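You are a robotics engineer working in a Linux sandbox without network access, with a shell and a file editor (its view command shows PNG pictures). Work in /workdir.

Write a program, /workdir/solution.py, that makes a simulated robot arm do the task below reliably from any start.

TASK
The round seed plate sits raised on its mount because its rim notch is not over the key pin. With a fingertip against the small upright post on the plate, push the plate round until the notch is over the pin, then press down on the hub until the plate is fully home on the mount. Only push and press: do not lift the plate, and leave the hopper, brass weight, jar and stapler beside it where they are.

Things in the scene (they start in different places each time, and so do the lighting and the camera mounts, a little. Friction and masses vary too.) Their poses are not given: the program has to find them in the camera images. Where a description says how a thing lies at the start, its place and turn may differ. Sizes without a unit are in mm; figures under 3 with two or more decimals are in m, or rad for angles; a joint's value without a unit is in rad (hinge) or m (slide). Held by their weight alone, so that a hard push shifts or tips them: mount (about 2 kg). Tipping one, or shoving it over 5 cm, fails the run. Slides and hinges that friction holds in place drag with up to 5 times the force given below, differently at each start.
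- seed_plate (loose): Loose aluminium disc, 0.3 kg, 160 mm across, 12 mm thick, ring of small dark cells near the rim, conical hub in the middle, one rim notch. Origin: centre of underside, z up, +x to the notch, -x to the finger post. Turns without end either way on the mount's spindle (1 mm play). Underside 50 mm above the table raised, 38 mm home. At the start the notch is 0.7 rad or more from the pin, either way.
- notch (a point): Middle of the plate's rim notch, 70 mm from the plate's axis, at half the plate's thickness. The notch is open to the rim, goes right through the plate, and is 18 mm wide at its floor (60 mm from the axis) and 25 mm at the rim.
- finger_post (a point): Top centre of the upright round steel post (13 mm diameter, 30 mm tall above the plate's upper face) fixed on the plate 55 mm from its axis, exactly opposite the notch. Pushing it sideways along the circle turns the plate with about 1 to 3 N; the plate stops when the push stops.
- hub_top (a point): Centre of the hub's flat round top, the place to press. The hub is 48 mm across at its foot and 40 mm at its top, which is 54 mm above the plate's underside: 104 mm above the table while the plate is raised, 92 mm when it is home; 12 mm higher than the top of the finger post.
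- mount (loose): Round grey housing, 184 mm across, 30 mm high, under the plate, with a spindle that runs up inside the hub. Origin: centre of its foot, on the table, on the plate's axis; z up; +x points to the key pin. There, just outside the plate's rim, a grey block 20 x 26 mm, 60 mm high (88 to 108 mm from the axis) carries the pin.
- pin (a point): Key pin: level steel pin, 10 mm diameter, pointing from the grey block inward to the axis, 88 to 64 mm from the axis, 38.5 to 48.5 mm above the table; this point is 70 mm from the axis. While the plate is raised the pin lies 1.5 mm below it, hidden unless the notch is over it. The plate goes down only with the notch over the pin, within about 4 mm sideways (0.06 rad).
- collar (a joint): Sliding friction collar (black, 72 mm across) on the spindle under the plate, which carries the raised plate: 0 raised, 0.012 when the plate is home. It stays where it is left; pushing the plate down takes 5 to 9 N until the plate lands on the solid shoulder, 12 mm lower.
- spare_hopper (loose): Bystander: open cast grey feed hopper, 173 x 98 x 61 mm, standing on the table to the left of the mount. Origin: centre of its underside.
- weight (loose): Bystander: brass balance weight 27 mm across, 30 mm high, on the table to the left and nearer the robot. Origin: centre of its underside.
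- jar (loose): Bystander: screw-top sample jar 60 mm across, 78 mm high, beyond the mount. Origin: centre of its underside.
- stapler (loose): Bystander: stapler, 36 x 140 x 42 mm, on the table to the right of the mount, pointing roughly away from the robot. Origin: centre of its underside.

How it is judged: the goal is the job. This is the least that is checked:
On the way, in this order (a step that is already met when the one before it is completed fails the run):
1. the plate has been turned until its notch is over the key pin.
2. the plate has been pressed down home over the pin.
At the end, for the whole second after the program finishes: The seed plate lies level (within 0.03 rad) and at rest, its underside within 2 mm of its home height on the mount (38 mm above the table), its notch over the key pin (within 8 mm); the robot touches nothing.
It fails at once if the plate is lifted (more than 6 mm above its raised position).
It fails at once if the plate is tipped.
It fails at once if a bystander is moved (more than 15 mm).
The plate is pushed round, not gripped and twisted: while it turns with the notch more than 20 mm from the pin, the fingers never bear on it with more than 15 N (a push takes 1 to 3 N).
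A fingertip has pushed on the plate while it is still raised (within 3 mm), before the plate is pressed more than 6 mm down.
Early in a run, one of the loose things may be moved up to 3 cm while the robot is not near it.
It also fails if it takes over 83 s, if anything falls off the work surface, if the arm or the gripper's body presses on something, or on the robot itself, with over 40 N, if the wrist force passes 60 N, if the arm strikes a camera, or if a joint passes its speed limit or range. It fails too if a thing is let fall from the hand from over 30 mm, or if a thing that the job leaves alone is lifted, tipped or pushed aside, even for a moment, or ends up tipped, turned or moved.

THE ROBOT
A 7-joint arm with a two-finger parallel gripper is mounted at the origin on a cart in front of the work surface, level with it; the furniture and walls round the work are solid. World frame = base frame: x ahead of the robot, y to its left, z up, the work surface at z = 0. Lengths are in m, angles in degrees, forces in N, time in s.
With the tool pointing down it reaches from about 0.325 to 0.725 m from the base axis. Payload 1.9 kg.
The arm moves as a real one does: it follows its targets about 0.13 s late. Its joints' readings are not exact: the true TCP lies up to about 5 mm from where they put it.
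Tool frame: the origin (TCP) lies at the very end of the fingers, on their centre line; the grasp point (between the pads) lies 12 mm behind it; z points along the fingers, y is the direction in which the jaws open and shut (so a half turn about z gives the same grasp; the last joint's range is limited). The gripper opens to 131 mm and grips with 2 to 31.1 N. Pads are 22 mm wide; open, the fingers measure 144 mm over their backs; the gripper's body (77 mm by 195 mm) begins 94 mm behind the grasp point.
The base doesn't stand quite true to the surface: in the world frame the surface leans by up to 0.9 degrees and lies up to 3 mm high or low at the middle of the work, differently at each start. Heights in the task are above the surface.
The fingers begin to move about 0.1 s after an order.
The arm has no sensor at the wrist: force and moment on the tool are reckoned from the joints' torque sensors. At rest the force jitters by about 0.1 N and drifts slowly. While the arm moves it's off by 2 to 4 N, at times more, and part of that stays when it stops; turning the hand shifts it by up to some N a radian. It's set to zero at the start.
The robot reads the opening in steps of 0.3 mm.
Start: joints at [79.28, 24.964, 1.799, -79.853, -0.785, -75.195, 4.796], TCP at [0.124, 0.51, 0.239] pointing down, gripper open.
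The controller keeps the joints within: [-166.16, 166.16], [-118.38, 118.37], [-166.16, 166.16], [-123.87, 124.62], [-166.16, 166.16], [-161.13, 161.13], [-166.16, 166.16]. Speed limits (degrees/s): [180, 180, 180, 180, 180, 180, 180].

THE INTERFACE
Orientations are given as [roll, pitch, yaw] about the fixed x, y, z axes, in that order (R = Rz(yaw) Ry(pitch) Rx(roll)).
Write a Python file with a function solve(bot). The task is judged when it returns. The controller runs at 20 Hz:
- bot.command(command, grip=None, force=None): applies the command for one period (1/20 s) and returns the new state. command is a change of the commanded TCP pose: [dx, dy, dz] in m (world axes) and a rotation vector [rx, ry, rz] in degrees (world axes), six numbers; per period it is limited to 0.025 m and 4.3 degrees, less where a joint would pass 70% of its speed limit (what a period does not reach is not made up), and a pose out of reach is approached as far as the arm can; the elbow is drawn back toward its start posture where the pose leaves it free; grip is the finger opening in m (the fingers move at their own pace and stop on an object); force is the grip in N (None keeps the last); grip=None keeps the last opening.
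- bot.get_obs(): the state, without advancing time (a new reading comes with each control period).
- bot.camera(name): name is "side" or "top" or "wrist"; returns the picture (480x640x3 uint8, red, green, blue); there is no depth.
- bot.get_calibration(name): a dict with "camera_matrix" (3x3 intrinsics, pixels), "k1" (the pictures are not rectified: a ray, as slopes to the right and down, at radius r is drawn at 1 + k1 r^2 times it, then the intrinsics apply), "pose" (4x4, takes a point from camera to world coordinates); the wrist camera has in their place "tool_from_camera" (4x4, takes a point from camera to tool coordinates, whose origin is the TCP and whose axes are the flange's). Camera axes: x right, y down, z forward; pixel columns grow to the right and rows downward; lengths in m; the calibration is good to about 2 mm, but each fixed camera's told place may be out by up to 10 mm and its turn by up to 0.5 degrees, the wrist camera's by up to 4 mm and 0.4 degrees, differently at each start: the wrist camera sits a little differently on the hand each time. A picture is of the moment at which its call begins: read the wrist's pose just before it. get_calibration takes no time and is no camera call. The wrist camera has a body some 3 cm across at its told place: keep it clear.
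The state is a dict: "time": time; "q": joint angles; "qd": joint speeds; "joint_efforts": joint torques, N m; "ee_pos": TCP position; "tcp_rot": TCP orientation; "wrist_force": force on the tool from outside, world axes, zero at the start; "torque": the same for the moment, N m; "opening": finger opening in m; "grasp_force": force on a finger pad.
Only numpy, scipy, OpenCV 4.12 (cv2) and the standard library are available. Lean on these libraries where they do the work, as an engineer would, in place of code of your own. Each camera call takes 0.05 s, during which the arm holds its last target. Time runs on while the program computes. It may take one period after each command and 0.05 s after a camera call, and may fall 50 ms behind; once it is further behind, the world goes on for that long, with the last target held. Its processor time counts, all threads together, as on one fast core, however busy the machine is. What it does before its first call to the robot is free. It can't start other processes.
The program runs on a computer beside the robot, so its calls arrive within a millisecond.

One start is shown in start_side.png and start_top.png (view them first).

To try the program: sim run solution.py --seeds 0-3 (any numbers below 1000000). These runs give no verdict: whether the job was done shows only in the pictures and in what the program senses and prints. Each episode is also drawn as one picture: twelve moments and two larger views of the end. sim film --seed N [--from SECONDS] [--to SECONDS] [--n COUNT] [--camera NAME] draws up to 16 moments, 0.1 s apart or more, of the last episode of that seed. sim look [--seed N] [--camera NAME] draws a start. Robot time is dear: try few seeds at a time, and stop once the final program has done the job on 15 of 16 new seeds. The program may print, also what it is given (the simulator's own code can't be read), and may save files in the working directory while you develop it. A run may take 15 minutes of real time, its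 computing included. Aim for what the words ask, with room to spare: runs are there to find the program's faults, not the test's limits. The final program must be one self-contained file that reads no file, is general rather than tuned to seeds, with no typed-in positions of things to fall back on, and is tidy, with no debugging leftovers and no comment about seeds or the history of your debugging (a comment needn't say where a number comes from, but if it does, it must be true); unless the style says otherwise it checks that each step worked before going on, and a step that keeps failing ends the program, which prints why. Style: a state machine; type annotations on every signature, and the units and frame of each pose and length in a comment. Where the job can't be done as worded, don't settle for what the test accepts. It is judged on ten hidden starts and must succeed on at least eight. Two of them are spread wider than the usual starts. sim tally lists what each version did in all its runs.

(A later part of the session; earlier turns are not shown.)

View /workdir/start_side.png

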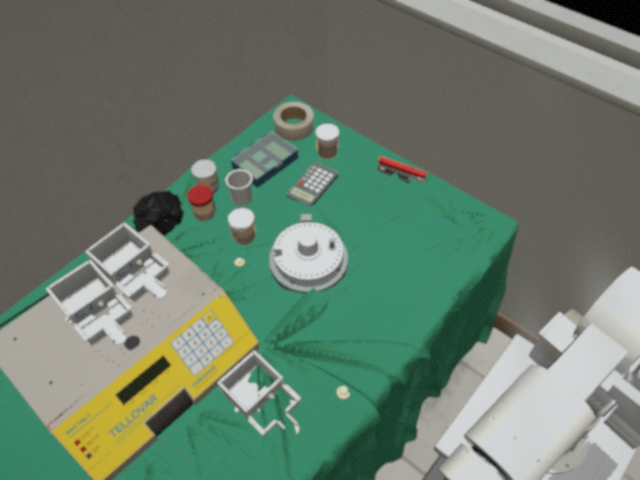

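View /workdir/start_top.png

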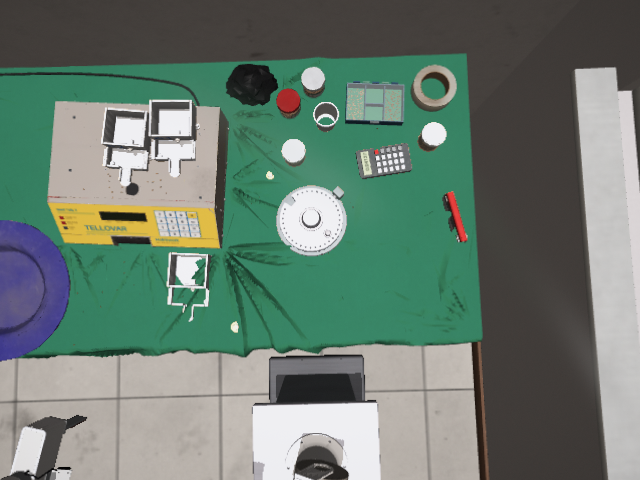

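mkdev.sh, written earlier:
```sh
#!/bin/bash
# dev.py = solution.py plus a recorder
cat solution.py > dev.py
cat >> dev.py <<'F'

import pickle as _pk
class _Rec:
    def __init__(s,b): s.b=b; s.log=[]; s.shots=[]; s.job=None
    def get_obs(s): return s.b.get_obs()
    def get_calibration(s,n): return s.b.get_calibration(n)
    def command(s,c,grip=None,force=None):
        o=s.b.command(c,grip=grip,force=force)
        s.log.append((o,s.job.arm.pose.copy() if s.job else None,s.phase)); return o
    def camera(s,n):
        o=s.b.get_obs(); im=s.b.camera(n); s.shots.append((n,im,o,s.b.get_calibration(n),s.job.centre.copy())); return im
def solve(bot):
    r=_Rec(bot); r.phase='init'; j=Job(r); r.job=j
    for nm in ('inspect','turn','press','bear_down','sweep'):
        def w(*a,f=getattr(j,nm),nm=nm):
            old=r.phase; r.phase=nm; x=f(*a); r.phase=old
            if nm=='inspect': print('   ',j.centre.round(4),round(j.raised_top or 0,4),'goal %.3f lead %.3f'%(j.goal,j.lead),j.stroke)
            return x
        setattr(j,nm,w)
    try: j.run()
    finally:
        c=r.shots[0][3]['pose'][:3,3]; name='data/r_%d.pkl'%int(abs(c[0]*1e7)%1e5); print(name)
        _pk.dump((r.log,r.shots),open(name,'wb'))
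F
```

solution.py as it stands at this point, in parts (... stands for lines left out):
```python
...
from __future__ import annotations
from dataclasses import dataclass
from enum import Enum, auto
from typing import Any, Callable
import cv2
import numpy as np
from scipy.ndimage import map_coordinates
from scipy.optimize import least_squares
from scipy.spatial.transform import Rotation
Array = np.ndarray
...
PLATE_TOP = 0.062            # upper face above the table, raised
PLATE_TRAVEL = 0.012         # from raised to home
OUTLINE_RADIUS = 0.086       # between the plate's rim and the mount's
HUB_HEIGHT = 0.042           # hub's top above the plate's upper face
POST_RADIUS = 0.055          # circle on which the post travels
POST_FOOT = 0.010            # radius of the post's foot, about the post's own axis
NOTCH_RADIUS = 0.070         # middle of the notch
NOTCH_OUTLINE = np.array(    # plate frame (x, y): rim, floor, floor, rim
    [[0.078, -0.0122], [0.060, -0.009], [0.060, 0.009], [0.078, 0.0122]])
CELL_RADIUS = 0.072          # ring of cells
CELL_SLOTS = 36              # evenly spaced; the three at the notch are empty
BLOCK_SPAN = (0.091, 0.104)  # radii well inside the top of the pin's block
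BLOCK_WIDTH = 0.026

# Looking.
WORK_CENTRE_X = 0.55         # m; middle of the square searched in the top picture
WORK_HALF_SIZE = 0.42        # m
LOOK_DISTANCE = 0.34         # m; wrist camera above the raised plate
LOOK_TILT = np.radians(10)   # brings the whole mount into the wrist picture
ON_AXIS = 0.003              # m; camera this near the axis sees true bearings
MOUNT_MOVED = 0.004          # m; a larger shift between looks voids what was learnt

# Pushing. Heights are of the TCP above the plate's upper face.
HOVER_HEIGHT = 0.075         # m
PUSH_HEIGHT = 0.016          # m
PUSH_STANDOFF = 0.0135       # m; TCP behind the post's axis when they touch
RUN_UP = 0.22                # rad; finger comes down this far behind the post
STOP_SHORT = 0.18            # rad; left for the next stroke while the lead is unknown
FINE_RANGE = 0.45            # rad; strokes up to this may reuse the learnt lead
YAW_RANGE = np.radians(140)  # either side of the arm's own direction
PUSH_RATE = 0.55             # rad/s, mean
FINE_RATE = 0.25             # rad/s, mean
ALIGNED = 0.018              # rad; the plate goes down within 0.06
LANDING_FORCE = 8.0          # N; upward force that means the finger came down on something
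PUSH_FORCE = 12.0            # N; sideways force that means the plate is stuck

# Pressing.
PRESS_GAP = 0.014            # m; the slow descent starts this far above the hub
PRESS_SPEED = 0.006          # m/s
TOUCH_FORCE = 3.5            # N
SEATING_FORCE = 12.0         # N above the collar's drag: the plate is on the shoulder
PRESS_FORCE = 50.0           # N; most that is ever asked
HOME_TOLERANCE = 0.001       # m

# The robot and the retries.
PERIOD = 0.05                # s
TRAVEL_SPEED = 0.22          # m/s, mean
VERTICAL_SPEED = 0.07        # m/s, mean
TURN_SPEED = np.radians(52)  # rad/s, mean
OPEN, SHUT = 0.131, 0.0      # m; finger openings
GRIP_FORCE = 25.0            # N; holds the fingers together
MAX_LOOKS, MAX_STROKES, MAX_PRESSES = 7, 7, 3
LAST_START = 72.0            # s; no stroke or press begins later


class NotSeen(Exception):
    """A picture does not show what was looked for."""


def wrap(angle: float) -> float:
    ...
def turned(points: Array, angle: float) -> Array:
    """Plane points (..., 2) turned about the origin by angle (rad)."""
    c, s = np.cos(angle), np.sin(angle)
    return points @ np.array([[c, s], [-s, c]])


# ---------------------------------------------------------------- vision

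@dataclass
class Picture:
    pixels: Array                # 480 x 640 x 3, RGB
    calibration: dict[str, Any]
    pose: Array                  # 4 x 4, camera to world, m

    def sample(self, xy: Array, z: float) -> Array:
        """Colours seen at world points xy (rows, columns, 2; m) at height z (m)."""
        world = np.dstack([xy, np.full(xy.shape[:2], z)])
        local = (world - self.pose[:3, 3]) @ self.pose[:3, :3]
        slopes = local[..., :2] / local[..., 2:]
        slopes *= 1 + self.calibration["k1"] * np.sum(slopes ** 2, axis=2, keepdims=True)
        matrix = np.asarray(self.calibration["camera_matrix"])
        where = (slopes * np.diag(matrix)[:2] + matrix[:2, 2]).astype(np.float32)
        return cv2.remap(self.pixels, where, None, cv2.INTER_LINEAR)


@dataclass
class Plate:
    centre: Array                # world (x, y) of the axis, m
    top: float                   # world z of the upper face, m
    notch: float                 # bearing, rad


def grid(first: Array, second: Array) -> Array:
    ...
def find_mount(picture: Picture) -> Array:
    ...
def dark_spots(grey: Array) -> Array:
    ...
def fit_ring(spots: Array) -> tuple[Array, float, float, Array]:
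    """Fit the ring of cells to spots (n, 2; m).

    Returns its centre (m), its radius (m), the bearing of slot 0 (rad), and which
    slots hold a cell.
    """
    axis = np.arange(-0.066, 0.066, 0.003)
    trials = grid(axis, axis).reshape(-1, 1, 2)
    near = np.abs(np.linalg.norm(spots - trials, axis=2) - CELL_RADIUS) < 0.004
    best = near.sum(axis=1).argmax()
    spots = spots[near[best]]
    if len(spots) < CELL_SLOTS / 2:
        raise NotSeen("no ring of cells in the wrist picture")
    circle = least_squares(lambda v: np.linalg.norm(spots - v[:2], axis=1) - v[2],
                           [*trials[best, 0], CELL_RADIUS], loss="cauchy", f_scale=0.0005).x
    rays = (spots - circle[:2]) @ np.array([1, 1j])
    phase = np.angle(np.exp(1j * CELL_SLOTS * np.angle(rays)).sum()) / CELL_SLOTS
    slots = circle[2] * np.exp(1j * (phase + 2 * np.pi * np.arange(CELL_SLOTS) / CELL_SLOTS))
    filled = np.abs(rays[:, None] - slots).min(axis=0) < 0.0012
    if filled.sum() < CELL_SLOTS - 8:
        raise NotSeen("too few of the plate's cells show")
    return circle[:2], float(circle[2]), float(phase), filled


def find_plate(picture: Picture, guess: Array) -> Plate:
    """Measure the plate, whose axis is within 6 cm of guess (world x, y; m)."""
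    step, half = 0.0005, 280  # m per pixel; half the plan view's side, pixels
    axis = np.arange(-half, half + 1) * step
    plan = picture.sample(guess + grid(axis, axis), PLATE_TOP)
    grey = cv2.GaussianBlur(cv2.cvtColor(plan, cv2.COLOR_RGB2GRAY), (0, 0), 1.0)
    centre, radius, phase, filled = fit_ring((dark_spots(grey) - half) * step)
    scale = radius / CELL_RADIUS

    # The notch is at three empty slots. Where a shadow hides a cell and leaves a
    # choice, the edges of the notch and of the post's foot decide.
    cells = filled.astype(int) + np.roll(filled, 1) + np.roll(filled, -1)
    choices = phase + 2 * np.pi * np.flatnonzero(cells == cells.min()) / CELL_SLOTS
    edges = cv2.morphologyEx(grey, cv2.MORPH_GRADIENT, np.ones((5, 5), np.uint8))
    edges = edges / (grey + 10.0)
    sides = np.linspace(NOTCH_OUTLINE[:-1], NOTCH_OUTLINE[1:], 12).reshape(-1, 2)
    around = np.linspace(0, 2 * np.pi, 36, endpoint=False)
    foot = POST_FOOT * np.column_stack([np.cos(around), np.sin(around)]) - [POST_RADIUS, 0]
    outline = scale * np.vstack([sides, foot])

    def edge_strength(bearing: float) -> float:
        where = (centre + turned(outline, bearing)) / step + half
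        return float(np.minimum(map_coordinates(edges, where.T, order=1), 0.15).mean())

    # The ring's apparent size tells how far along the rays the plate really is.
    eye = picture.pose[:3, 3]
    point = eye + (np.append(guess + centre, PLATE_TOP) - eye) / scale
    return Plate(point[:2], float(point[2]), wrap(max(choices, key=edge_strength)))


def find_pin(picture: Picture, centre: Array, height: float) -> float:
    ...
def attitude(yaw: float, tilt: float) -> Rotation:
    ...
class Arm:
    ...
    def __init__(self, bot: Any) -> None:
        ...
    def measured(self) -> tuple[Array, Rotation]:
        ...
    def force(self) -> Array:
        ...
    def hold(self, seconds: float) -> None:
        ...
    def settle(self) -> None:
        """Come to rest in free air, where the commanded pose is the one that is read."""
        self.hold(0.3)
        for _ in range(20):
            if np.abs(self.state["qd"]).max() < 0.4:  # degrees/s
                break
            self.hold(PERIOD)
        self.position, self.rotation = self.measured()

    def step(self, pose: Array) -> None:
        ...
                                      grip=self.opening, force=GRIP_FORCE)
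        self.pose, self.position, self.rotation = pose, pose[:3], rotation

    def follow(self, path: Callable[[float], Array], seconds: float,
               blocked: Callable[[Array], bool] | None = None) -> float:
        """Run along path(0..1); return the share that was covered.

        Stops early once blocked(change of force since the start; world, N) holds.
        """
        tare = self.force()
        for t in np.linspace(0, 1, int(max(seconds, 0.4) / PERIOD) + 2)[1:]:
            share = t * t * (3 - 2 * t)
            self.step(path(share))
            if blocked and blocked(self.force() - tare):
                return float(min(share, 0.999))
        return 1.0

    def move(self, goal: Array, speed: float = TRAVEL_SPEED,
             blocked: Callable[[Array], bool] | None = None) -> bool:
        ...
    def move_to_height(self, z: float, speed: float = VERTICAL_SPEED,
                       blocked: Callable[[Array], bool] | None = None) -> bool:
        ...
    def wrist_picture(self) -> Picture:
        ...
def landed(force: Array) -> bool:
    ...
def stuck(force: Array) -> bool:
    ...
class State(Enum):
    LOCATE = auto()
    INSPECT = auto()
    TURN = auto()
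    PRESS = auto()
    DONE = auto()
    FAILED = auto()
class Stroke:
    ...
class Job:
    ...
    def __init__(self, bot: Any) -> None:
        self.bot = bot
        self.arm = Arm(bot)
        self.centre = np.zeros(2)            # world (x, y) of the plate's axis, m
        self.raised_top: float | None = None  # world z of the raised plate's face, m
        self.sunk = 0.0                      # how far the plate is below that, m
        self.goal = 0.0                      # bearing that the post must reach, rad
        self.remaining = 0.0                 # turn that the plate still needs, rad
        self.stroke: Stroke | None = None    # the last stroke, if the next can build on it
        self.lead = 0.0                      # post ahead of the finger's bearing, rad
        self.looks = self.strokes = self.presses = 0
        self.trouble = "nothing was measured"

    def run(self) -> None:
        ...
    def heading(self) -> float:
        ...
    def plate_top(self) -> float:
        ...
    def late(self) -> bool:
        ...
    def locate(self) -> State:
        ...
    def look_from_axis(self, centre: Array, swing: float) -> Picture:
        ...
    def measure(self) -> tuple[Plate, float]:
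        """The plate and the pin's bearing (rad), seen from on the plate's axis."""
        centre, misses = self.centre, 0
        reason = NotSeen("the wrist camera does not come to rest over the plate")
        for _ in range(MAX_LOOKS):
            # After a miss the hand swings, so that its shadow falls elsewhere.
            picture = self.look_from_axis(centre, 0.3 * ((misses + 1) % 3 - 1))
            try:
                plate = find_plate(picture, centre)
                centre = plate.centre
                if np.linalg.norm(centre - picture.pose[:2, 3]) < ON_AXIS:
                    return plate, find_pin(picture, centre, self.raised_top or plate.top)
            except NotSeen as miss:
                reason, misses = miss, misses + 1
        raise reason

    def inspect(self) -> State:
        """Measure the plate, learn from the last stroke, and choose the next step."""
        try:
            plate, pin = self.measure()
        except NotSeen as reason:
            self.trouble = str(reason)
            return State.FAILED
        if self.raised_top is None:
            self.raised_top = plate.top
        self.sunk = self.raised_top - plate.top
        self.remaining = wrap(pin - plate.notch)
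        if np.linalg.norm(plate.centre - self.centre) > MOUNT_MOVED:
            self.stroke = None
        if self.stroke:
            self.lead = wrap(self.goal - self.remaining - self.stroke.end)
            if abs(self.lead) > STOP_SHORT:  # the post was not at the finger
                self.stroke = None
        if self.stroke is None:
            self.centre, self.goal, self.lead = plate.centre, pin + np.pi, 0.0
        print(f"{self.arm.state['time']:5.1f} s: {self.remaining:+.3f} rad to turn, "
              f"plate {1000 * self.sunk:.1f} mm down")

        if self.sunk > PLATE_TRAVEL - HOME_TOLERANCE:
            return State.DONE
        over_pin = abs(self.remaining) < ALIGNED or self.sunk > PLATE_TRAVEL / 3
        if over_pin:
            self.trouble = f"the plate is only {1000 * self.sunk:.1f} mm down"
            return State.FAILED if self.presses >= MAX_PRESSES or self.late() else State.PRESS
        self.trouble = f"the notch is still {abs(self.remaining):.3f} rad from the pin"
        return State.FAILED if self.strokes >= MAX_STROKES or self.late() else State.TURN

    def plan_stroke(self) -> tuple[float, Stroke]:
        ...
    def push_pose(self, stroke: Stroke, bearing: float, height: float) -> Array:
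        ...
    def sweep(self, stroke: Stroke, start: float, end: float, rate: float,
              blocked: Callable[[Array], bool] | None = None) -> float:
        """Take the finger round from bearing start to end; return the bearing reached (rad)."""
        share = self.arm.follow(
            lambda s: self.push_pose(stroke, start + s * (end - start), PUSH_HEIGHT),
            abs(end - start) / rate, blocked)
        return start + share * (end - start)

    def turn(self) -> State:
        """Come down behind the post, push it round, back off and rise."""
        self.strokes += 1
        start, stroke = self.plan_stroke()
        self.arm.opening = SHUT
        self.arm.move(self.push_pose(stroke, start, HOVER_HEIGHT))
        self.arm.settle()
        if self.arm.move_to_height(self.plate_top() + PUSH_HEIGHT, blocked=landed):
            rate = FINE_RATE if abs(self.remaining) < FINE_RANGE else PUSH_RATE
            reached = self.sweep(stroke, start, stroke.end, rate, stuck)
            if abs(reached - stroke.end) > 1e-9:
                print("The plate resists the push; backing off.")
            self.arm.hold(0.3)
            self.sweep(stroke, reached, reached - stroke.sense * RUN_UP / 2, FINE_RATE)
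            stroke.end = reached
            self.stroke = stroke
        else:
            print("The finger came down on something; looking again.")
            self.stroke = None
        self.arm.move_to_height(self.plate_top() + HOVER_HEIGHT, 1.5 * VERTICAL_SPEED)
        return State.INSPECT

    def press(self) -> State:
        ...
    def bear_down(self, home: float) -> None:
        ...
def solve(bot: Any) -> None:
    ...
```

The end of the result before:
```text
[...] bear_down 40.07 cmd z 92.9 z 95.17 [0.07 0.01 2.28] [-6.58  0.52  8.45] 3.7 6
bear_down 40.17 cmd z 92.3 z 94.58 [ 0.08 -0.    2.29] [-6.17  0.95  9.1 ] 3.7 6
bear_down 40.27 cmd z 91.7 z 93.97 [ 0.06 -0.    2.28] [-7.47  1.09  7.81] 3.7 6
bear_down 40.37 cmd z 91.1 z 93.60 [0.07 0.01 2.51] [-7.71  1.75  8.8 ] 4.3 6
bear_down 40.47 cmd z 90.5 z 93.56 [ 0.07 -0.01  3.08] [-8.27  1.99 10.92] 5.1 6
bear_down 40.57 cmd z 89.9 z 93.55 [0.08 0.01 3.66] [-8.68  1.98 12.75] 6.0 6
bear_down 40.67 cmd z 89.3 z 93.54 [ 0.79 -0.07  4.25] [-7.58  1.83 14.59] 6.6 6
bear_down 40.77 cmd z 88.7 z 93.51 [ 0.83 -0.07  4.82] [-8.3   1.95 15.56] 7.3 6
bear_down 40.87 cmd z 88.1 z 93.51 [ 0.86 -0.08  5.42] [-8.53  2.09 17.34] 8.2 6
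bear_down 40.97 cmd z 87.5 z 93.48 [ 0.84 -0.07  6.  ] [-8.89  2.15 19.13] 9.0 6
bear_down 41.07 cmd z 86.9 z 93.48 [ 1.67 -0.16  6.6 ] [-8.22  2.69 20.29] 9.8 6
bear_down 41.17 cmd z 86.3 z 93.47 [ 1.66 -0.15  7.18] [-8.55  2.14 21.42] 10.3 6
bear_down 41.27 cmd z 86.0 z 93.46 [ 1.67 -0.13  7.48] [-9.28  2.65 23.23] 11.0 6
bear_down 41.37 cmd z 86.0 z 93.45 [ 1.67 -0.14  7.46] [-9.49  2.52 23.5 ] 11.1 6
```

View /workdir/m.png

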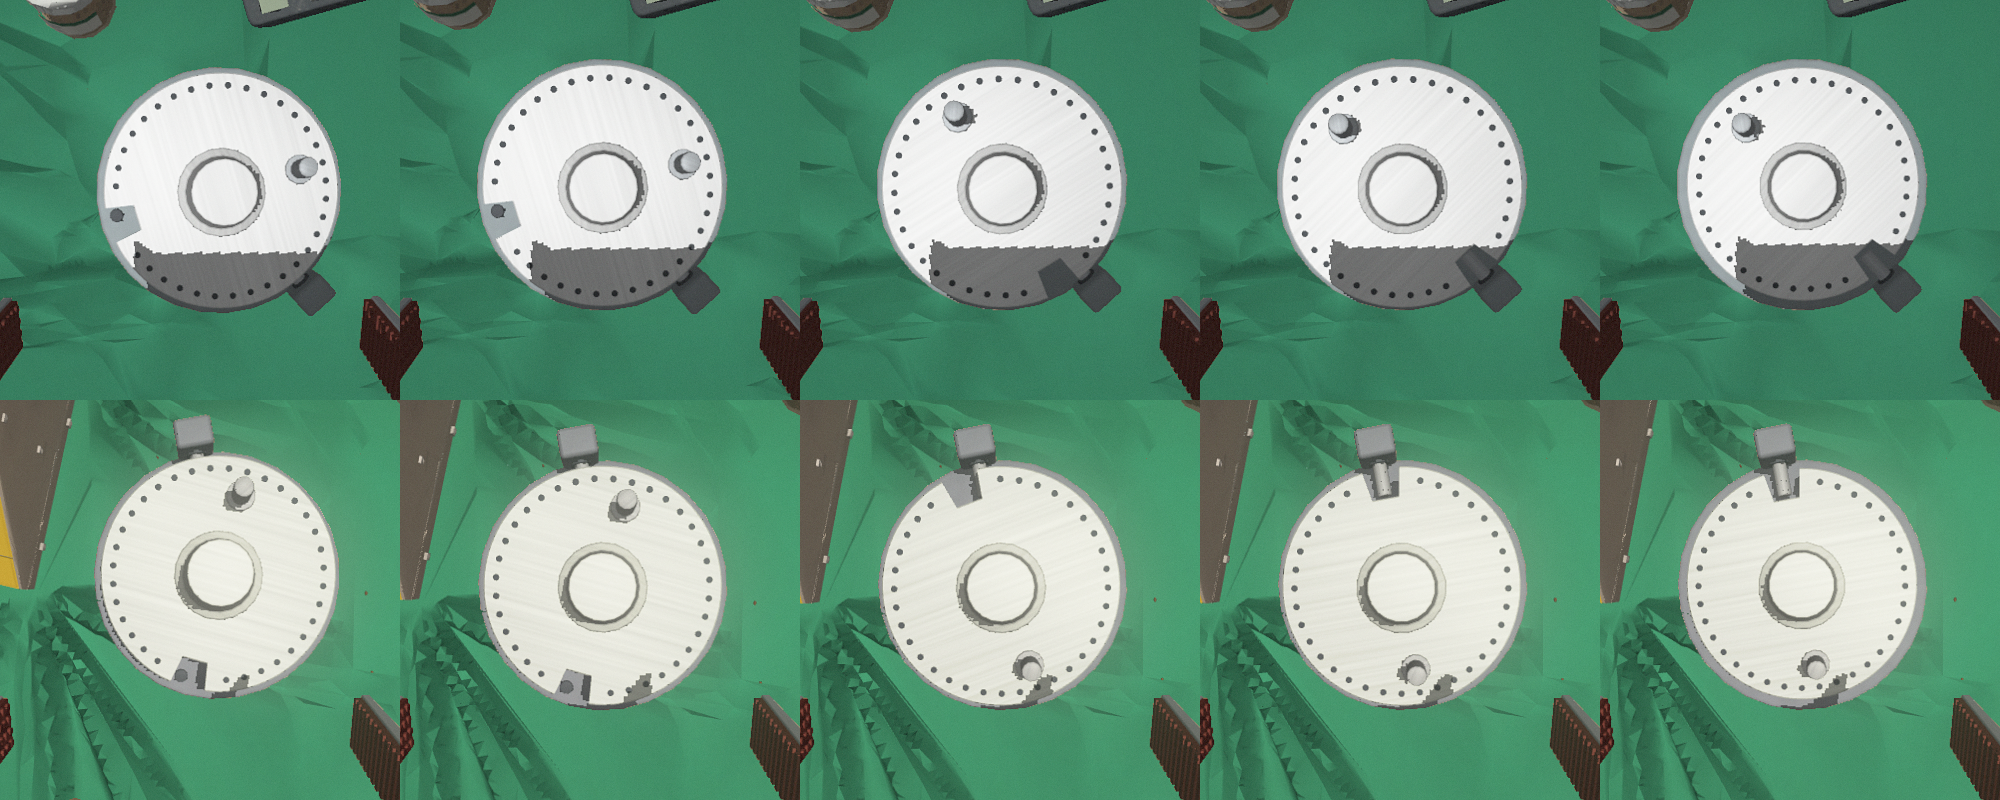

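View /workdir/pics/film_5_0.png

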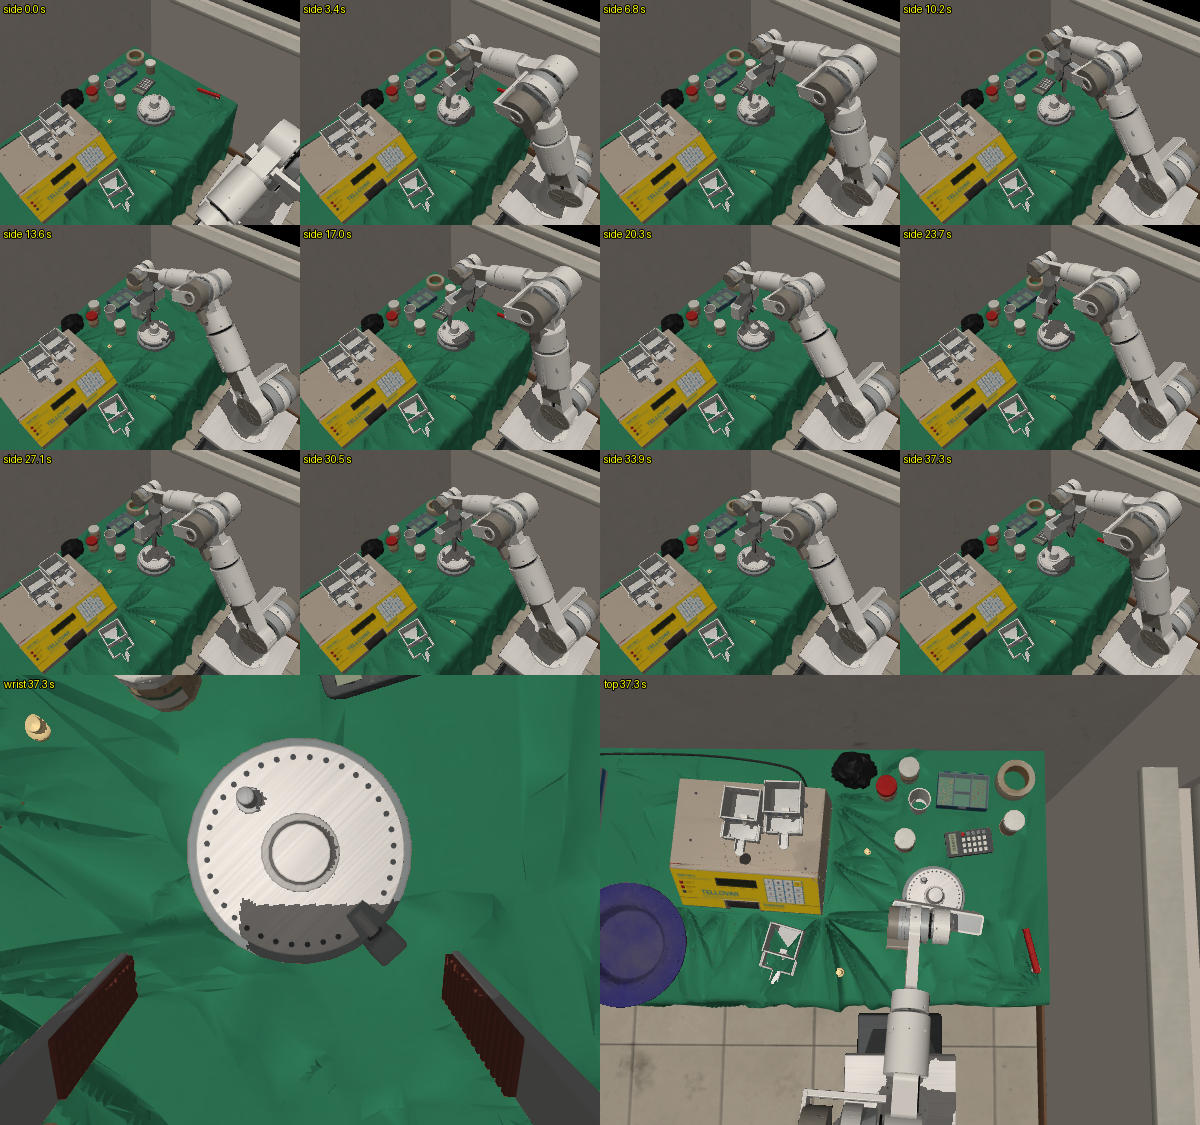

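```bash
cd /workdir; cat > a4.py <<'E'
import pickle,sys,numpy as np,cv2
from solution import *
def pic(s):
    n,im,o,c,ce=s;T=np.eye(4);T[:3,:3]=Rotation.from_euler('xyz',o['tcp_rot'],degrees=True).as_matrix();T[:3,3]=o['ee_pos'];return Picture(im,c,T@c['tool_from_camera'])
if __name__=='__main__':
  out=[]
  for f in sys.argv[1:]:
    log,shots=pickle.load(open(f,'rb')); w=[s for s in shots if s[0]=='wrist' and s[2]['opening']>.1]
    for s in w[-2:]:
        P=pic(s);p=find_plate(P,s[4]);pin=find_pin(P,p.centre,p.top)
        g=grid(np.arange(.115,.05,-.0002),np.arange(-120,121)*.0002)
        im=P.sample(p.centre+turned(g,pin),p.top); im=(255*(im/255.)**.6).astype(np.uint8)[:,:,::-1].copy()
        cv2.line(im,(120,0),(120,400),(0,0,255)); 
        for a,b in zip(NOTCH_OUTLINE[:-1],NOTCH_OUTLINE[1:]):
            q=[turned(x,p.notch-pin) for x in (a,b)]; cv2.line(im,*[(int(round(120+x[1]/.0002)),int(round((.115-x[0])/.0002))) for x in q],(255,0,0))
        out.append(im)
  while len(out)%8: out.append(0*im)
  cv2.imwrite('m.png',np.vstack([np.hstack(out[i:i+8]) for i in range(0,len(out),8)]))
E
python3 a4.py data/r_*.pkl
python3 - <<'E'
import pickle,glob,numpy as np
from scipy.optimize import least_squares
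from scipy.spatial.transform import Rotation as R
L=[o for f in glob.glob('data/r_*') for o,_,_ in pickle.load(open(f,'rb'))[0]][::5]
p=np.array([o['ee_pos'] for o in L]);z=R.from_euler('xyz',[o['tcp_rot'] for o in L],degrees=True).as_matrix()[:,:,2];q=np.radians([o['q'][3] for o in L])
f=least_squares(lambda v:np.linalg.norm(p-v[0]*z-[0,0,v[1]],axis=1)-np.sqrt(v[2]+v[3]*np.cos(q-v[4])),[.3,.3,.25,.25,0]);v=f.x;print(v,f.fun.std())
for h in(.08,.14,.2): print(h,np.sqrt(v[2]+v[3]-(h+v[0]-v[1])**2))
for f in glob.glob('data/r_*'):
    log=pickle.load(open(f,'rb'))[0]
    print([ (round(o['time'],2),round(abs(o['qd']).max(),1)) for o,_,_ in log[60:135:3]])
E
```

View /workdir/m.png

```text
[0.32430286 0.2438393  0.31877478 0.3262337  0.01442499] 0.00795660237589287
0.08 0.7869306989077842
0.14 0.7722721654252503
0.2 0.7525614061973394
[(3.1, np.float64(5.0)), (3.25, np.float64(4.9)), (3.4, np.float64(4.6)), (3.55, np.float64(4.4)), (3.7, np.float64(4.3)), (3.85, np.float64(4.0)), (4.0, np.float64(3.7)), (4.15, np.float64(3.6)), (4.3, np.float64(3.4)), (4.58, np.float64(5.2)), (4.72, np.float64(8.0)), (4.88, np.float64(6.6)), (5.03, np.float64(3.0)), (5.17, np.float64(2.8)), (5.33, np.float64(2.6)), (5.47, np.float64(2.6)), (5.62, np.float64(2.4)), (5.78, np.float64(2.3)), (5.92, np.float64(2.1)), (6.08, np.float64(2.1)), (6.33, np.float64(0.8)), (6.48, np.float64(27.5)), (6.63, np.float64(59.0)), (6.78, np.float64(68.0)), (6.93, np.float64(32.4))]
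[(3.1, np.float64(28.1)), (3.25, np.float64(23.2)), (3.4, np.float64(18.2)), (3.55, np.float64(13.1)), (3.7, np.float64(8.0)), (3.85, np.float64(6.4)), (4.0, np.float64(5.6)), (4.15, np.float64(5.5)), (4.3, np.float64(5.2)), (4.45, np.float64(5.0)), (4.6, np.float64(4.7)), (4.75, np.float64(4.6)), (4.9, np.float64(4.3)), (5.2, np.float64(1.7)), (5.35, np.float64(6.9)), (5.5, np.float64(6.6)), (5.65, np.float64(4.2)), (5.8, np.float64(3.5)), (5.95, np.float64(3.2)), (6.1, np.float64(2.9)), (6.25, np.float64(2.8)), (6.4, np.float64(2.7)), (6.55, np.float64(2.6)), (6.7, np.float64(2.4)), (6.85, np.float64(2.4))]
```

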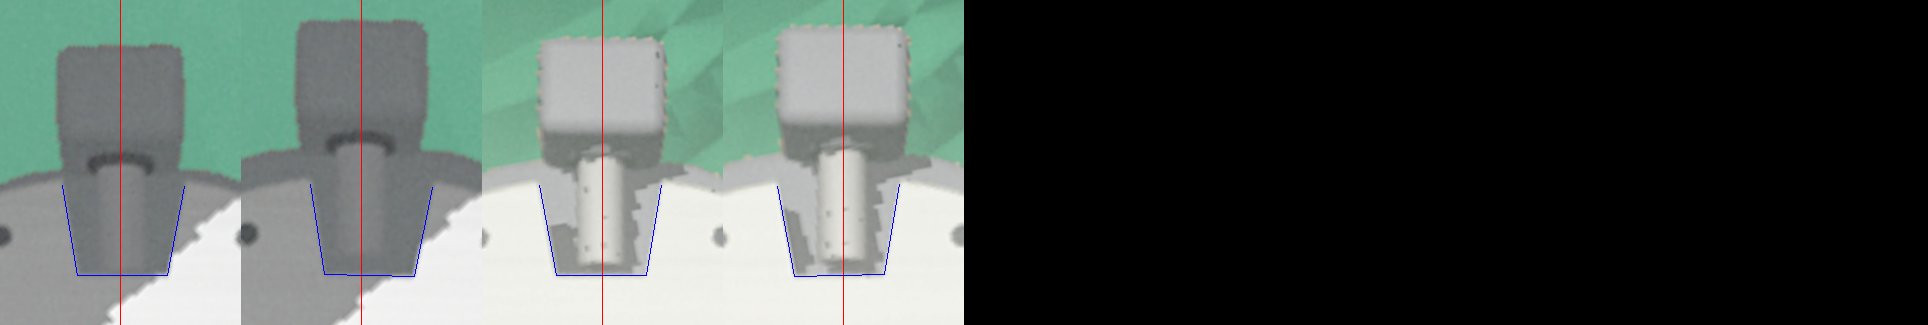

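```bash
cd /workdir; python3 - <<'E'
s=open('solution.py').read()
def rep(a,b):
    global s
    assert s.count(a)==1,a
    s=s.replace(a,b)
rep('''MOUNT_MOVED = 0.004          # m; a larger shift between looks voids what was learnt
''','''MOUNT_MOVED = 0.004          # m; a larger shift between looks voids what was learnt
GLANCE_TOLERANCE = 0.012     # m; the same, seen with the hand turned another way
''')
rep('''LANDING_FORCE = 8.0          # N; upward force that means the finger came down on something
PUSH_FORCE = 12.0            # N; sideways force that means the plate is stuck
''','''LANDING_FORCE = 7.0          # N; upward force that means the finger came down on something
PUSH_FORCE = 9.0             # N; sideways force that means the plate is stuck
DRIFT_TIME = 1.0             # s; slower changes of the force reading count as drift
''')
rep('''PRESS_GAP = 0.014 ''','''PRESS_GAP = 0.010 ''')
rep('''TOUCH_FORCE = 3.5            # N
SEATING_FORCE = 12.0         # N above the collar's drag: the plate is on the shoulder
PRESS_FORCE = 50.0           # N; most that is ever asked
''','''PRESS_FORCE = 50.0           # N; most that is ever asked
PRESS_OVERRUN = 0.025        # m; farthest target below home, for the arm's give
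STALL_PERIODS = 7            # the plate has landed when, over this many periods,
STALL_TRAVEL = 0.0004        # m; it sinks by less than this
''')
rep('''    if filled.sum() < CELL_SLOTS - 8:
        raise NotSeen("too few of the plate's cells show")
''','')
rep('''def find_plate(picture: Picture, guess: Array) -> Plate:
    """Measure the plate, whose axis is within 6 cm of guess (world x, y; m)."""
''','''def find_plate(picture: Picture, guess: Array, least_cells: int = 28) -> Plate:
    """Measure the plate, whose axis is within 6 cm of guess (world x, y; m)."""
''')
rep('''    scale = radius / CELL_RADIUS
''','''    if filled.sum() < least_cells:
        raise NotSeen("too few of the plate's cells show")
    scale = radius / CELL_RADIUS
''')
rep('''            if np.abs(self.state["qd"]).max() < 0.4:  # degrees/s
                break
            self.hold(PERIOD)
''','''            before = self.measured()[0]
            self.hold(PERIOD)
            if np.linalg.norm(self.measured()[0] - before) < 0.0001:
                break
''')
rep('''        Stops early once blocked(change of force since the start; world, N) holds.
''','''        Stops early once blocked(recent change of force; world, N) holds.
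''')
rep('''                return float(min(share, 0.999))
''','''                return float(min(share, 0.999))
            tare += (self.force() - tare) * PERIOD / DRIFT_TIME
''')
rep("self.looks = self.strokes = self.presses = 0","self.strokes = self.presses = 0")
rep('''        if self.sunk > PLATE_TRAVEL - HOME_TOLERANCE:
''','''        if self.sunk > PLATE_TRAVEL - HOME_TOLERANCE and abs(self.remaining) < SEATED:
''')
rep('''ALIGNED = 0.018              # rad; the plate goes down within 0.06
''','''ALIGNED = 0.018              # rad; the plate goes down within 0.06
SEATED = 0.1                 # rad; most that the pin lets a seated plate be off
''')
a=s.index('    def turn(self)'); b=s.index('def solve')
s=s[:a]+'''    def hover(self, pose: Array) -> bool:
        """Go to pose with shut fingers; False if a glance shows that the mount has moved."""
        self.arm.opening = SHUT
        self.arm.move(pose)
        self.arm.settle()
        try:
            plate = find_plate(self.arm.wrist_picture(), self.centre, CELL_SLOTS // 2)
        except NotSeen:  # hand and hub can hide the ring; the force guards remain
            return True
        return bool(np.linalg.norm(plate.centre - self.centre) < GLANCE_TOLERANCE)

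    def turn(self) -> State:
        """Come down behind the post, push it round, back off and rise."""
        self.strokes += 1
        start, stroke = self.plan_stroke()
        self.stroke = None
        if not self.hover(self.push_pose(stroke, start, HOVER_HEIGHT)):
            print("The mount has moved; looking again.")
            return State.INSPECT
        if self.arm.move_to_height(self.plate_top() + PUSH_HEIGHT, blocked=landed):
            rate = FINE_RATE if abs(self.remaining) < FINE_RANGE else PUSH_RATE
            reached = self.sweep(stroke, start, stroke.end, rate, stuck)
            if np.isclose(reached, stroke.end):
                self.arm.hold(0.3)
                self.stroke = stroke
            else:
                print("The plate resists the push; backing off.")
            self.sweep(stroke, reached, reached - stroke.sense * RUN_UP / 2, FINE_RATE)
        else:
            print("The finger came down on something; looking again.")
        self.arm.move_to_height(self.plate_top() + HOVER_HEIGHT, 1.5 * VERTICAL_SPEED)
        return State.INSPECT

    def press(self) -> State:
        """Press on the middle of the hub with the shut fingertips, and rise."""
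        self.presses += 1
        hub = self.plate_top() + HUB_HEIGHT  # world z, m
        above = self.plate_top() + HOVER_HEIGHT  # world z, m
        if not self.hover(np.array([*self.centre, above, self.heading(), 0.0])):
            print("The mount has moved; looking again.")
            return State.INSPECT
        if self.arm.move_to_height(hub + PRESS_GAP, VERTICAL_SPEED / 2, landed):
            self.bear_down(hub - (PLATE_TRAVEL - self.sunk))
        self.arm.move_to_height(above)
        return State.INSPECT

    def bear_down(self, home: float) -> None:
        """Creep down until the plate lands, expected with the TCP at world z home (m).

        A stall in the upper half of the travel is the collar's friction and is pressed
        through. A repeated press disregards stalls and goes on to the full force.
        """
        arm = self.arm
        tare = arm.force()
        heights: list[float] = []  # world z of the TCP, m
        while (arm.pose[2] > home - PRESS_OVERRUN
               and np.linalg.norm(arm.force() - tare) < PRESS_FORCE):
            arm.step(arm.pose - [0, 0, PRESS_SPEED * PERIOD, 0, 0])
            heights.append(arm.measured()[0][2])
            stalled = (len(heights) > STALL_PERIODS
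                       and heights[-1 - STALL_PERIODS] - heights[-1] < STALL_TRAVEL)
            if stalled and heights[-1] < home + PLATE_TRAVEL / 2 and self.presses == 1:
                return


'''+s[b:]
open('solution.py','w').write(s)
E
./mkdev.sh; mkdir -p old; mv data/r_* old; sim run dev.py --seeds 2-6
cat > a5.py <<'E'
import pickle,sys,numpy as np
from solution import *
from a4 import pic
np.set_printoptions(precision=1,suppress=True)
for f in sys.argv[1:]:
    log,shots=pickle.load(open(f,'rb')); print(f,'q7',[round(g([o['q'][6] for o,_,_ in log])) for g in(min,max)],end=' ')
    tare=None;mx={'sweep':0,'turn':0};prev=None;gf=0
    for o,p,ph in log:
        F=np.array(o['wrist_force'])
        if ph!=prev or (ph=='turn' and p[2]>.13): tare=F.copy()
        if ph=='sweep': mx[ph]=max(mx[ph],np.linalg.norm((F-tare)[:2])); gf=max(gf,o['grasp_force'])
        if ph=='turn': mx[ph]=max(mx[ph],(F-tare)[2])
        tare+=(F-tare)*.05;prev=ph
    bd=[(o['ee_pos'][2],o['grasp_force']) for o,p,ph in log if ph=='bear_down']
    print({k:round(float(v),1) for k,v in mx.items()},'pad',round(gf,1),'touch/home',[round(1e3*z,1) for z,g in bd if g>.3][:1],round(1e3*bd[-1][0],1))
    print('   top err',(find_mount(Picture(shots[0][1],shots[0][3],shots[0][3]['pose']))-shots[-1][4])*1e3,end=' glances ')
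    for s in shots[1:]:
        if s[2]['opening']<.1:
            try: print((find_plate(pic(s),s[4],18).centre-s[4])*1e3,end=' ')
            except NotSeen as e: print(e,end=' ')
    print()
E
python3 a5.py data/r_*; python3 a4.py data/r_*
```

View /workdir/m.png

```text
seed 2: ran (29.85 s)
  peaks (forces smoothed over 0.04 s; joint_speed as a share of its limit): {'wrist_N': 18.26, 'joint_speed': 0.39}
  printed:
      4.5 s: -0.970 rad to turn, plate 0.0 mm down
        [ 0.4636 -0.0461] 0.0612 goal 0.824 lead 0.000 None
     13.2 s: -0.204 rad to turn, plate 0.0 mm down
        [ 0.4636 -0.0461] 0.0612 goal 0.824 lead 0.024 Stroke(sense=-1.0, end=1.0039652422730294, half_turns=0)
     20.8 s: +0.005 rad to turn, plate 0.1 mm down
        [ 0.4636 -0.0461] 0.0612 goal 0.824 lead 0.018 Stroke(sense=-1.0, end=0.8000864550521216, half_turns=0)
     28.5 s: +0.006 rad to turn, plate 12.2 mm down
        [ 0.4636 -0.0461] 0.0612 goal 0.824 lead 0.018 Stroke(sense=-1.0, end=0.8000864550521216, half_turns=0)
    Done: plate 12.2 mm down, notch 0.4 mm from the pin.
    data/r_35874.pkl
seed 3: ran (29.17 s, 0.12 s of it while the program computed)
  peaks (forces smoothed over 0.04 s; joint_speed as a share of its limit): {'wrist_N': 14.59, 'joint_speed': 0.4}
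  printed:
      5.2 s: -1.482 rad to turn, plate 0.0 mm down
        [ 0.5699 -0.1796] 0.062 goal 2.346 lead 0.000 None
     13.4 s: -0.199 rad to turn, plate 0.0 mm down
        [ 0.5699 -0.1796] 0.062 goal 2.346 lead 0.019 Stroke(sense=-1.0, end=2.5259254295958535, half_turns=-1)
     19.7 s: -0.003 rad to turn, plate 0.3 mm down
        [ 0.5699 -0.1796] 0.062 goal 2.346 lead 0.022 Stroke(sense=-1.0, end=2.3274218257148847, half_turns=-1)
     27.8 s: -0.005 rad to turn, plate 12.2 mm down
        [ 0.5699 -0.1796] 0.062 goal 2.346 lead 0.023 Stroke(sense=-1.0, end=2.3274218257148847, half_turns=-1)
    Done: plate 12.2 mm down, notch 0.3 mm from the pin.
    data/r_10353.pkl
seed 4: ran (31.64 s, 0.19 s of it while the program computed)
  peaks (forces smoothed over 0.04 s; joint_speed as a share of its limit): {'wrist_N': 16.46, 'joint_speed': 0.42}
  printed:
      5.2 s: -1.551 rad to turn, plate 0.0 mm down
        [ 0.5637 -0.1638] 0.0642 goal 0.798 lead 0.000 None
     14.1 s: -0.172 rad to turn, plate 0.4 mm down
        [ 0.5637 -0.1638] 0.0642 goal 0.798 lead -0.008 Stroke(sense=-1.0, end=0.9778567566277003, half_turns=-1)
     23.0 s: +0.013 rad to turn, plate 0.5 mm down
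        [ 0.5637 -0.1638] 0.0642 goal 0.798 lead -0.021 Stroke(sense=-1.0, end=0.8061051319146477, half_turns=-1)
     30.2 s: +0.012 rad to turn, plate 12.4 mm down
        [ 0.5637 -0.1638] 0.0642 goal 0.798 lead -0.020 Stroke(sense=-1.0, end=0.8061051319146477, half_turns=-1)
    Done: plate 12.4 mm down, notch 0.8 mm from the pin.
    data/r_28043.pkl
seed 5: ran (37.38 s, 0.58 s of it while the program computed)
  peaks (forces smoothed over 0.04 s; joint_speed as a share of its limit): {'wrist_N': 15.37, 'joint_speed': 0.42}
  printed:
      5.1 s: -0.921 rad to turn, plate 0.0 mm down
        [ 0.5741 -0.1145] 0.0603 goal 1.426 lead 0.000 None
     12.3 s: -0.141 rad to turn, plate 0.3 mm down
        [ 0.5741 -0.1145] 0.0603 goal 1.426 lead -0.039 Stroke(sense=-1.0, end=1.6057476508665973, half_turns=-1)
     20.2 s: +0.019 rad to turn, plate 0.3 mm down
        [ 0.5741 -0.1145] 0.0603 goal 1.426 lead -0.058 Stroke(sense=-1.0, end=1.4645769002116538, half_turns=-1)
     28.3 s: +0.005 rad to turn, plate 0.5 mm down
        [ 0.5741 -0.1145] 0.0603 goal 1.426 lead -0.063 Stroke(sense=1.0, end=1.4834818594196442, half_turns=-1)
     36.0 s: +0.002 rad to turn, plate 12.2 mm down
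        [ 0.5741 -0.1145] 0.0603 goal 1.426 lead -0.060 Stroke(sense=1.0, end=1.4834818594196442, half_turns=-1)
    Done: plate 12.2 mm down, notch 0.1 mm from the pin.
    data/r_66490.pkl
seed 6: ran (32.3 s, 0.05 s of it while the program computed)
  peaks (forces smoothed over 0.04 s; joint_speed as a share of its limit): {'wrist_N': 16.66, 'joint_speed': 0.41}
  printed:
      4.9 s: -2.310 rad to turn, plate 0.0 mm down
        [ 0.5473 -0.109 ] 0.069 goal 1.707 lead 0.000 None
     15.1 s: -0.225 rad to turn, plate 0.3 mm down
        [ 0.5473 -0.109 ] 0.069 goal 1.707 lead 0.045 Stroke(sense=-1.0, end=1.8866161406389061, half_turns=-1)
     22.6 s: +0.006 rad to turn, plate 0.3 mm down
        [ 0.5473 -0.109 ] 0.069 goal 1.707 lead 0.040 Stroke(sense=-1.0, end=1.6612360782281685, half_turns=-1)
     30.9 s: +0.006 rad to turn, plate 12.3 mm down
        [ 0.5473 -0.109 ] 0.069 goal 1.707 lead 0.039 Stroke(sense=-1.0, end=1.6612360782281685, half_turns=-1)
    Done: plate 12.3 mm down, notch 0.4 mm from the pin.
    data/r_74803.pkl
seed 2 drawn, picture: /workdir/pics/film_10_2.png
seed 3 drawn, picture: /workdir/pics/film_10_3.png
seed 4 drawn, picture: /workdir/pics/film_10_4.png
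seed 5 drawn, picture: /workdir/pics/film_10_5.png
seed 6 drawn, picture: /workdir/pics/film_10_6.png
5 run
data/r_10353.pkl q7 [-68, 32] {'sweep': 3.3, 'turn': 1.7} pad 0.3 touch/home [np.float64(102.7)] 90.5
   top err [-3.9 -0.4] glances [-0.3  0.8] [0.8 1. ] [0.2 0.8] 
data/r_28043.pkl q7 [-6, 125] {'sweep': 3.3, 'turn': 1.8} pad 0.2 touch/home [np.float64(109.4)] 97.3
   top err [-13.7  11.8] glances [-1.   0.3] [-1.2  0.2] [-0.3  0.1] 
data/r_35874.pkl q7 [-111, 12] {'sweep': 2.9, 'turn': 1.4} pad 0.3 touch/home [np.float64(104.5)] 92.3
   top err [ 6.4 14.1] glances [4.9 0.6] [ 3.4 -2. ] [-0.5 -0.4] 
data/r_66490.pkl q7 [-5, 105] {'sweep': 4.4, 'turn': 3.3} pad 0.3 touch/home [np.float64(103.7)] 91.6
   top err [-12.1  10.5] glances [-1.6 -0.5] [-3.4 -0.5] [-5.7  0.8] [-0.4  1. ] 
data/r_74803.pkl q7 [-74, 80] {'sweep': 4.6, 'turn': 2.2} pad 0.3 touch/home [np.float64(108.4)] 96.3
   top err [-1.3  5. ] glances [1.2 1.1] [0.2 0.6] [ 0.7 -0.7]
```

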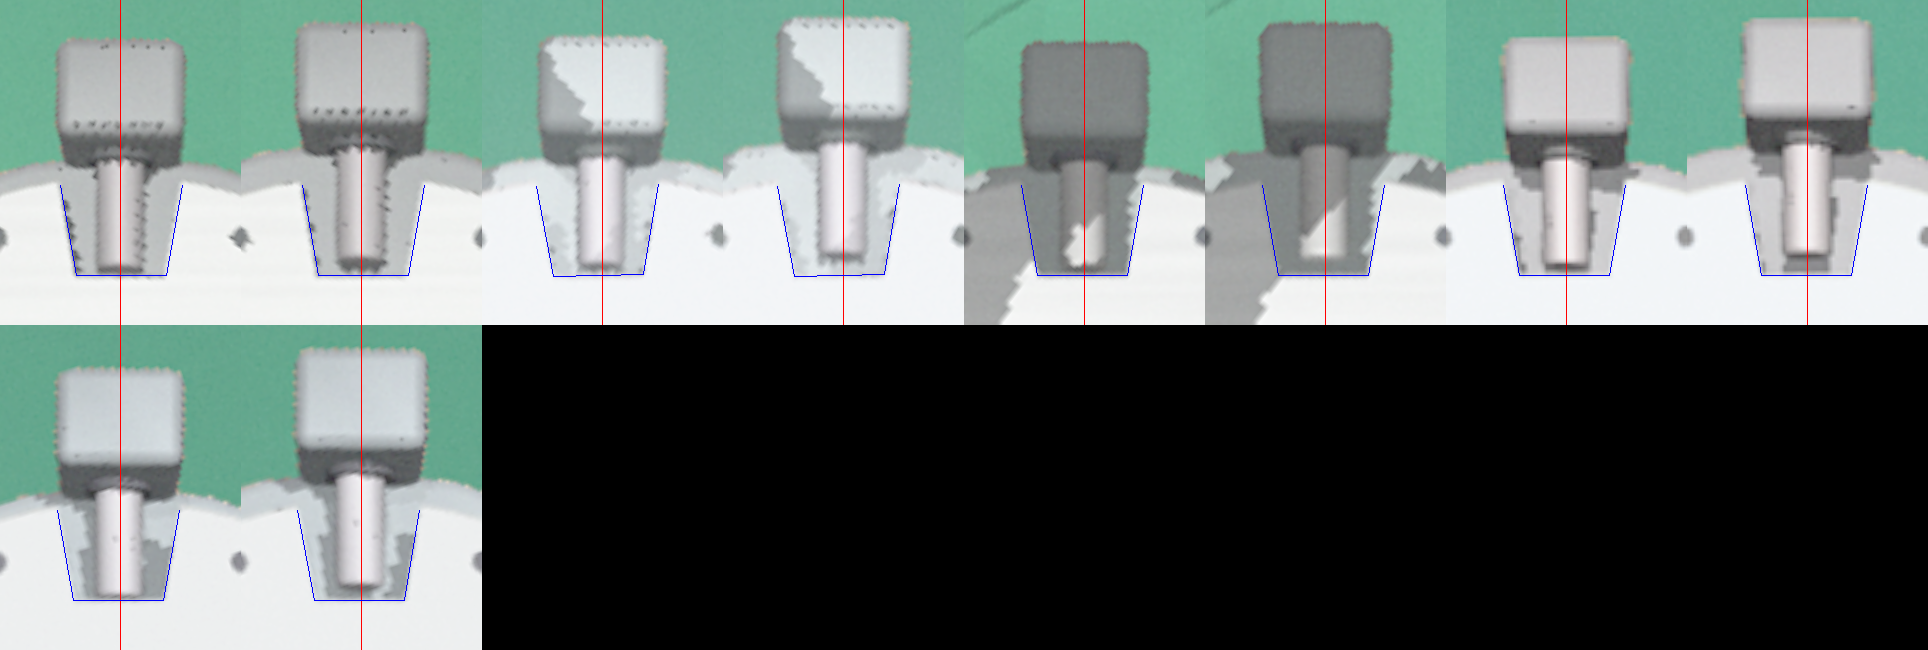

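```bash
cd /workdir; python3 - <<'E'
s=open('solution.py').read()
def rep(a,b):
    global s
    assert s.count(a)==1,a
    s=s.replace(a,b)
rep("LAST_START = 72.0 ","LAST_START = 70.0 ")
rep('''MOUNT_MOVED =''','''WHOLE_RING = 28              # cells that must show to tell where the notch is
MOUNT_MOVED =''')
rep('''    notch: float                 # bearing, rad
''','''    notch: float                 # bearing, rad
    cells: int                   # how many of the ring's cells were seen
''')
rep(", least_cells: int = 28","")
rep("filled.sum() < least_cells","filled.sum() < CELL_SLOTS / 2")
rep("    return Plate(point[:2], float(point[2]), wrap(max(choices, key=edge_strength)))",
"    notch = wrap(max(choices, key=edge_strength))\n    return Plate(point[:2], float(point[2]), notch, int(filled.sum()))")
rep('''                if np.linalg.norm(centre - picture.pose[:2, 3]) < ON_AXIS:
                    return plate, find_pin(picture, centre, self.raised_top or plate.top)
''','''                if np.linalg.norm(centre - picture.pose[:2, 3]) > ON_AXIS:
                    continue
                if plate.cells < WHOLE_RING:
                    raise NotSeen("part of the ring of cells is hidden")
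                return plate, find_pin(picture, centre, self.raised_top or plate.top)
''')
rep('''        self.strokes = self.presses = 0
''','''        self.rechecked = False               # a glance has already called for a new look
        self.strokes = self.presses = 0
''')
rep('''        """Go to pose with shut fingers; False if a glance shows that the mount has moved."""
''','''        """Go to pose with shut fingers; False if a glance shows that the mount has moved.

        A glance is rougher than a look, so it may call for a new look only once.
        """
''')
rep(", self.centre, CELL_SLOTS // 2)",", self.centre)")
rep('''        return bool(np.linalg.norm(plate.centre - self.centre) < GLANCE_TOLERANCE)
''','''        if self.rechecked or np.linalg.norm(plate.centre - self.centre) < GLANCE_TOLERANCE:
            return True
        print("The mount seems to have moved; looking again.")
        self.rechecked = True
        return False
''')
s=s.replace('''            print("The mount has moved; looking again.")
''','')
rep('''        self.presses += 1
''','')
rep('''        if self.arm.move_to_height(hub + PRESS_GAP''','''        self.presses += 1
        if self.arm.move_to_height(hub + PRESS_GAP''')
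open('solution.py','w').write(s)
E
cat > t2.py <<'E'
import pickle,glob,numpy as np,cv2,collections
from solution import *
from a4 import pic
rng=np.random.default_rng(0)
V={'dark':lambda i:i*.45,'bright':lambda i:i*1.35,'blur':lambda i:cv2.GaussianBlur(i,(0,0),1.3),'noise':lambda i:i+rng.normal(0,6,i.shape),'warm':lambda i:i*[1.1,1,.8],'cold':lambda i:i*[.85,1,1.12],'all':lambda i:cv2.GaussianBlur(i,(0,0),1.)*[.7,.65,.55]+rng.normal(0,4,i.shape)}
res=collections.defaultdict(list)
for f in glob.glob('data/r_*')+glob.glob('old/r_*'):
    log,shots=pickle.load(open(f,'rb'))
    n,im,o,c,_=shots[0]; m0=find_mount(Picture(im,c,c['pose']))
    for k,v in V.items():
        try: e=np.linalg.norm(find_mount(Picture(np.clip(v(im.astype(float)),0,255).astype(np.uint8),c,c['pose']))-m0); assert e<.01,(f,k,e)
        except NotSeen: print('top miss',f,k)
    for s in shots[2:]:
        if s[2]['opening']<.1: continue
        P=pic(s);p0=find_plate(P,s[4]);b0=find_pin(P,p0.centre,p0.top);im=P.pixels.astype(float); res['base'].append([0,0,0,p0.cells])
        for k,v in V.items():
            P.pixels=np.clip(v(im),0,255).astype(np.uint8)
            try:
                p=find_plate(P,s[4]+rng.uniform(-.04,.04,2));b=find_pin(P,p.centre,p.top)
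                res[k].append([abs(wrap(p.notch-p0.notch)),abs(wrap(b-b0)),abs(p.top-p0.top)*1e3,p.cells])
            except NotSeen as e: print(f,k,e)
for k,r in res.items(): r=np.array(r);print(k,len(r),r[:,:3].max(0).round(4),'cells min',r[:,3].min(),'<28:',(r[:,3]<28).sum(),'wrong',((r[:,0]>.02)&(r[:,3]>=28)).sum())
E
python3 t2.py
```

```text
base 30 [0 0 0] cells min 32 <28: 0 wrong 0
dark 30 [0.0007 0.0002 0.0558] cells min 25.0 <28: 1 wrong 0
bright 30 [0.0005 0.0004 0.2041] cells min 32.0 <28: 0 wrong 0
blur 30 [0.0005 0.0008 0.0946] cells min 28.0 <28: 0 wrong 0
noise 30 [0.0005 0.0006 0.054 ] cells min 28.0 <28: 0 wrong 0
warm 30 [0.0002 0.0002 0.0304] cells min 32.0 <28: 0 wrong 0
cold 30 [0.0004 0.0011 0.0523] cells min 25.0 <28: 1 wrong 0
all 30 [0.0009 0.001  0.1076] cells min 27.0 <28: 1 wrong 0
```

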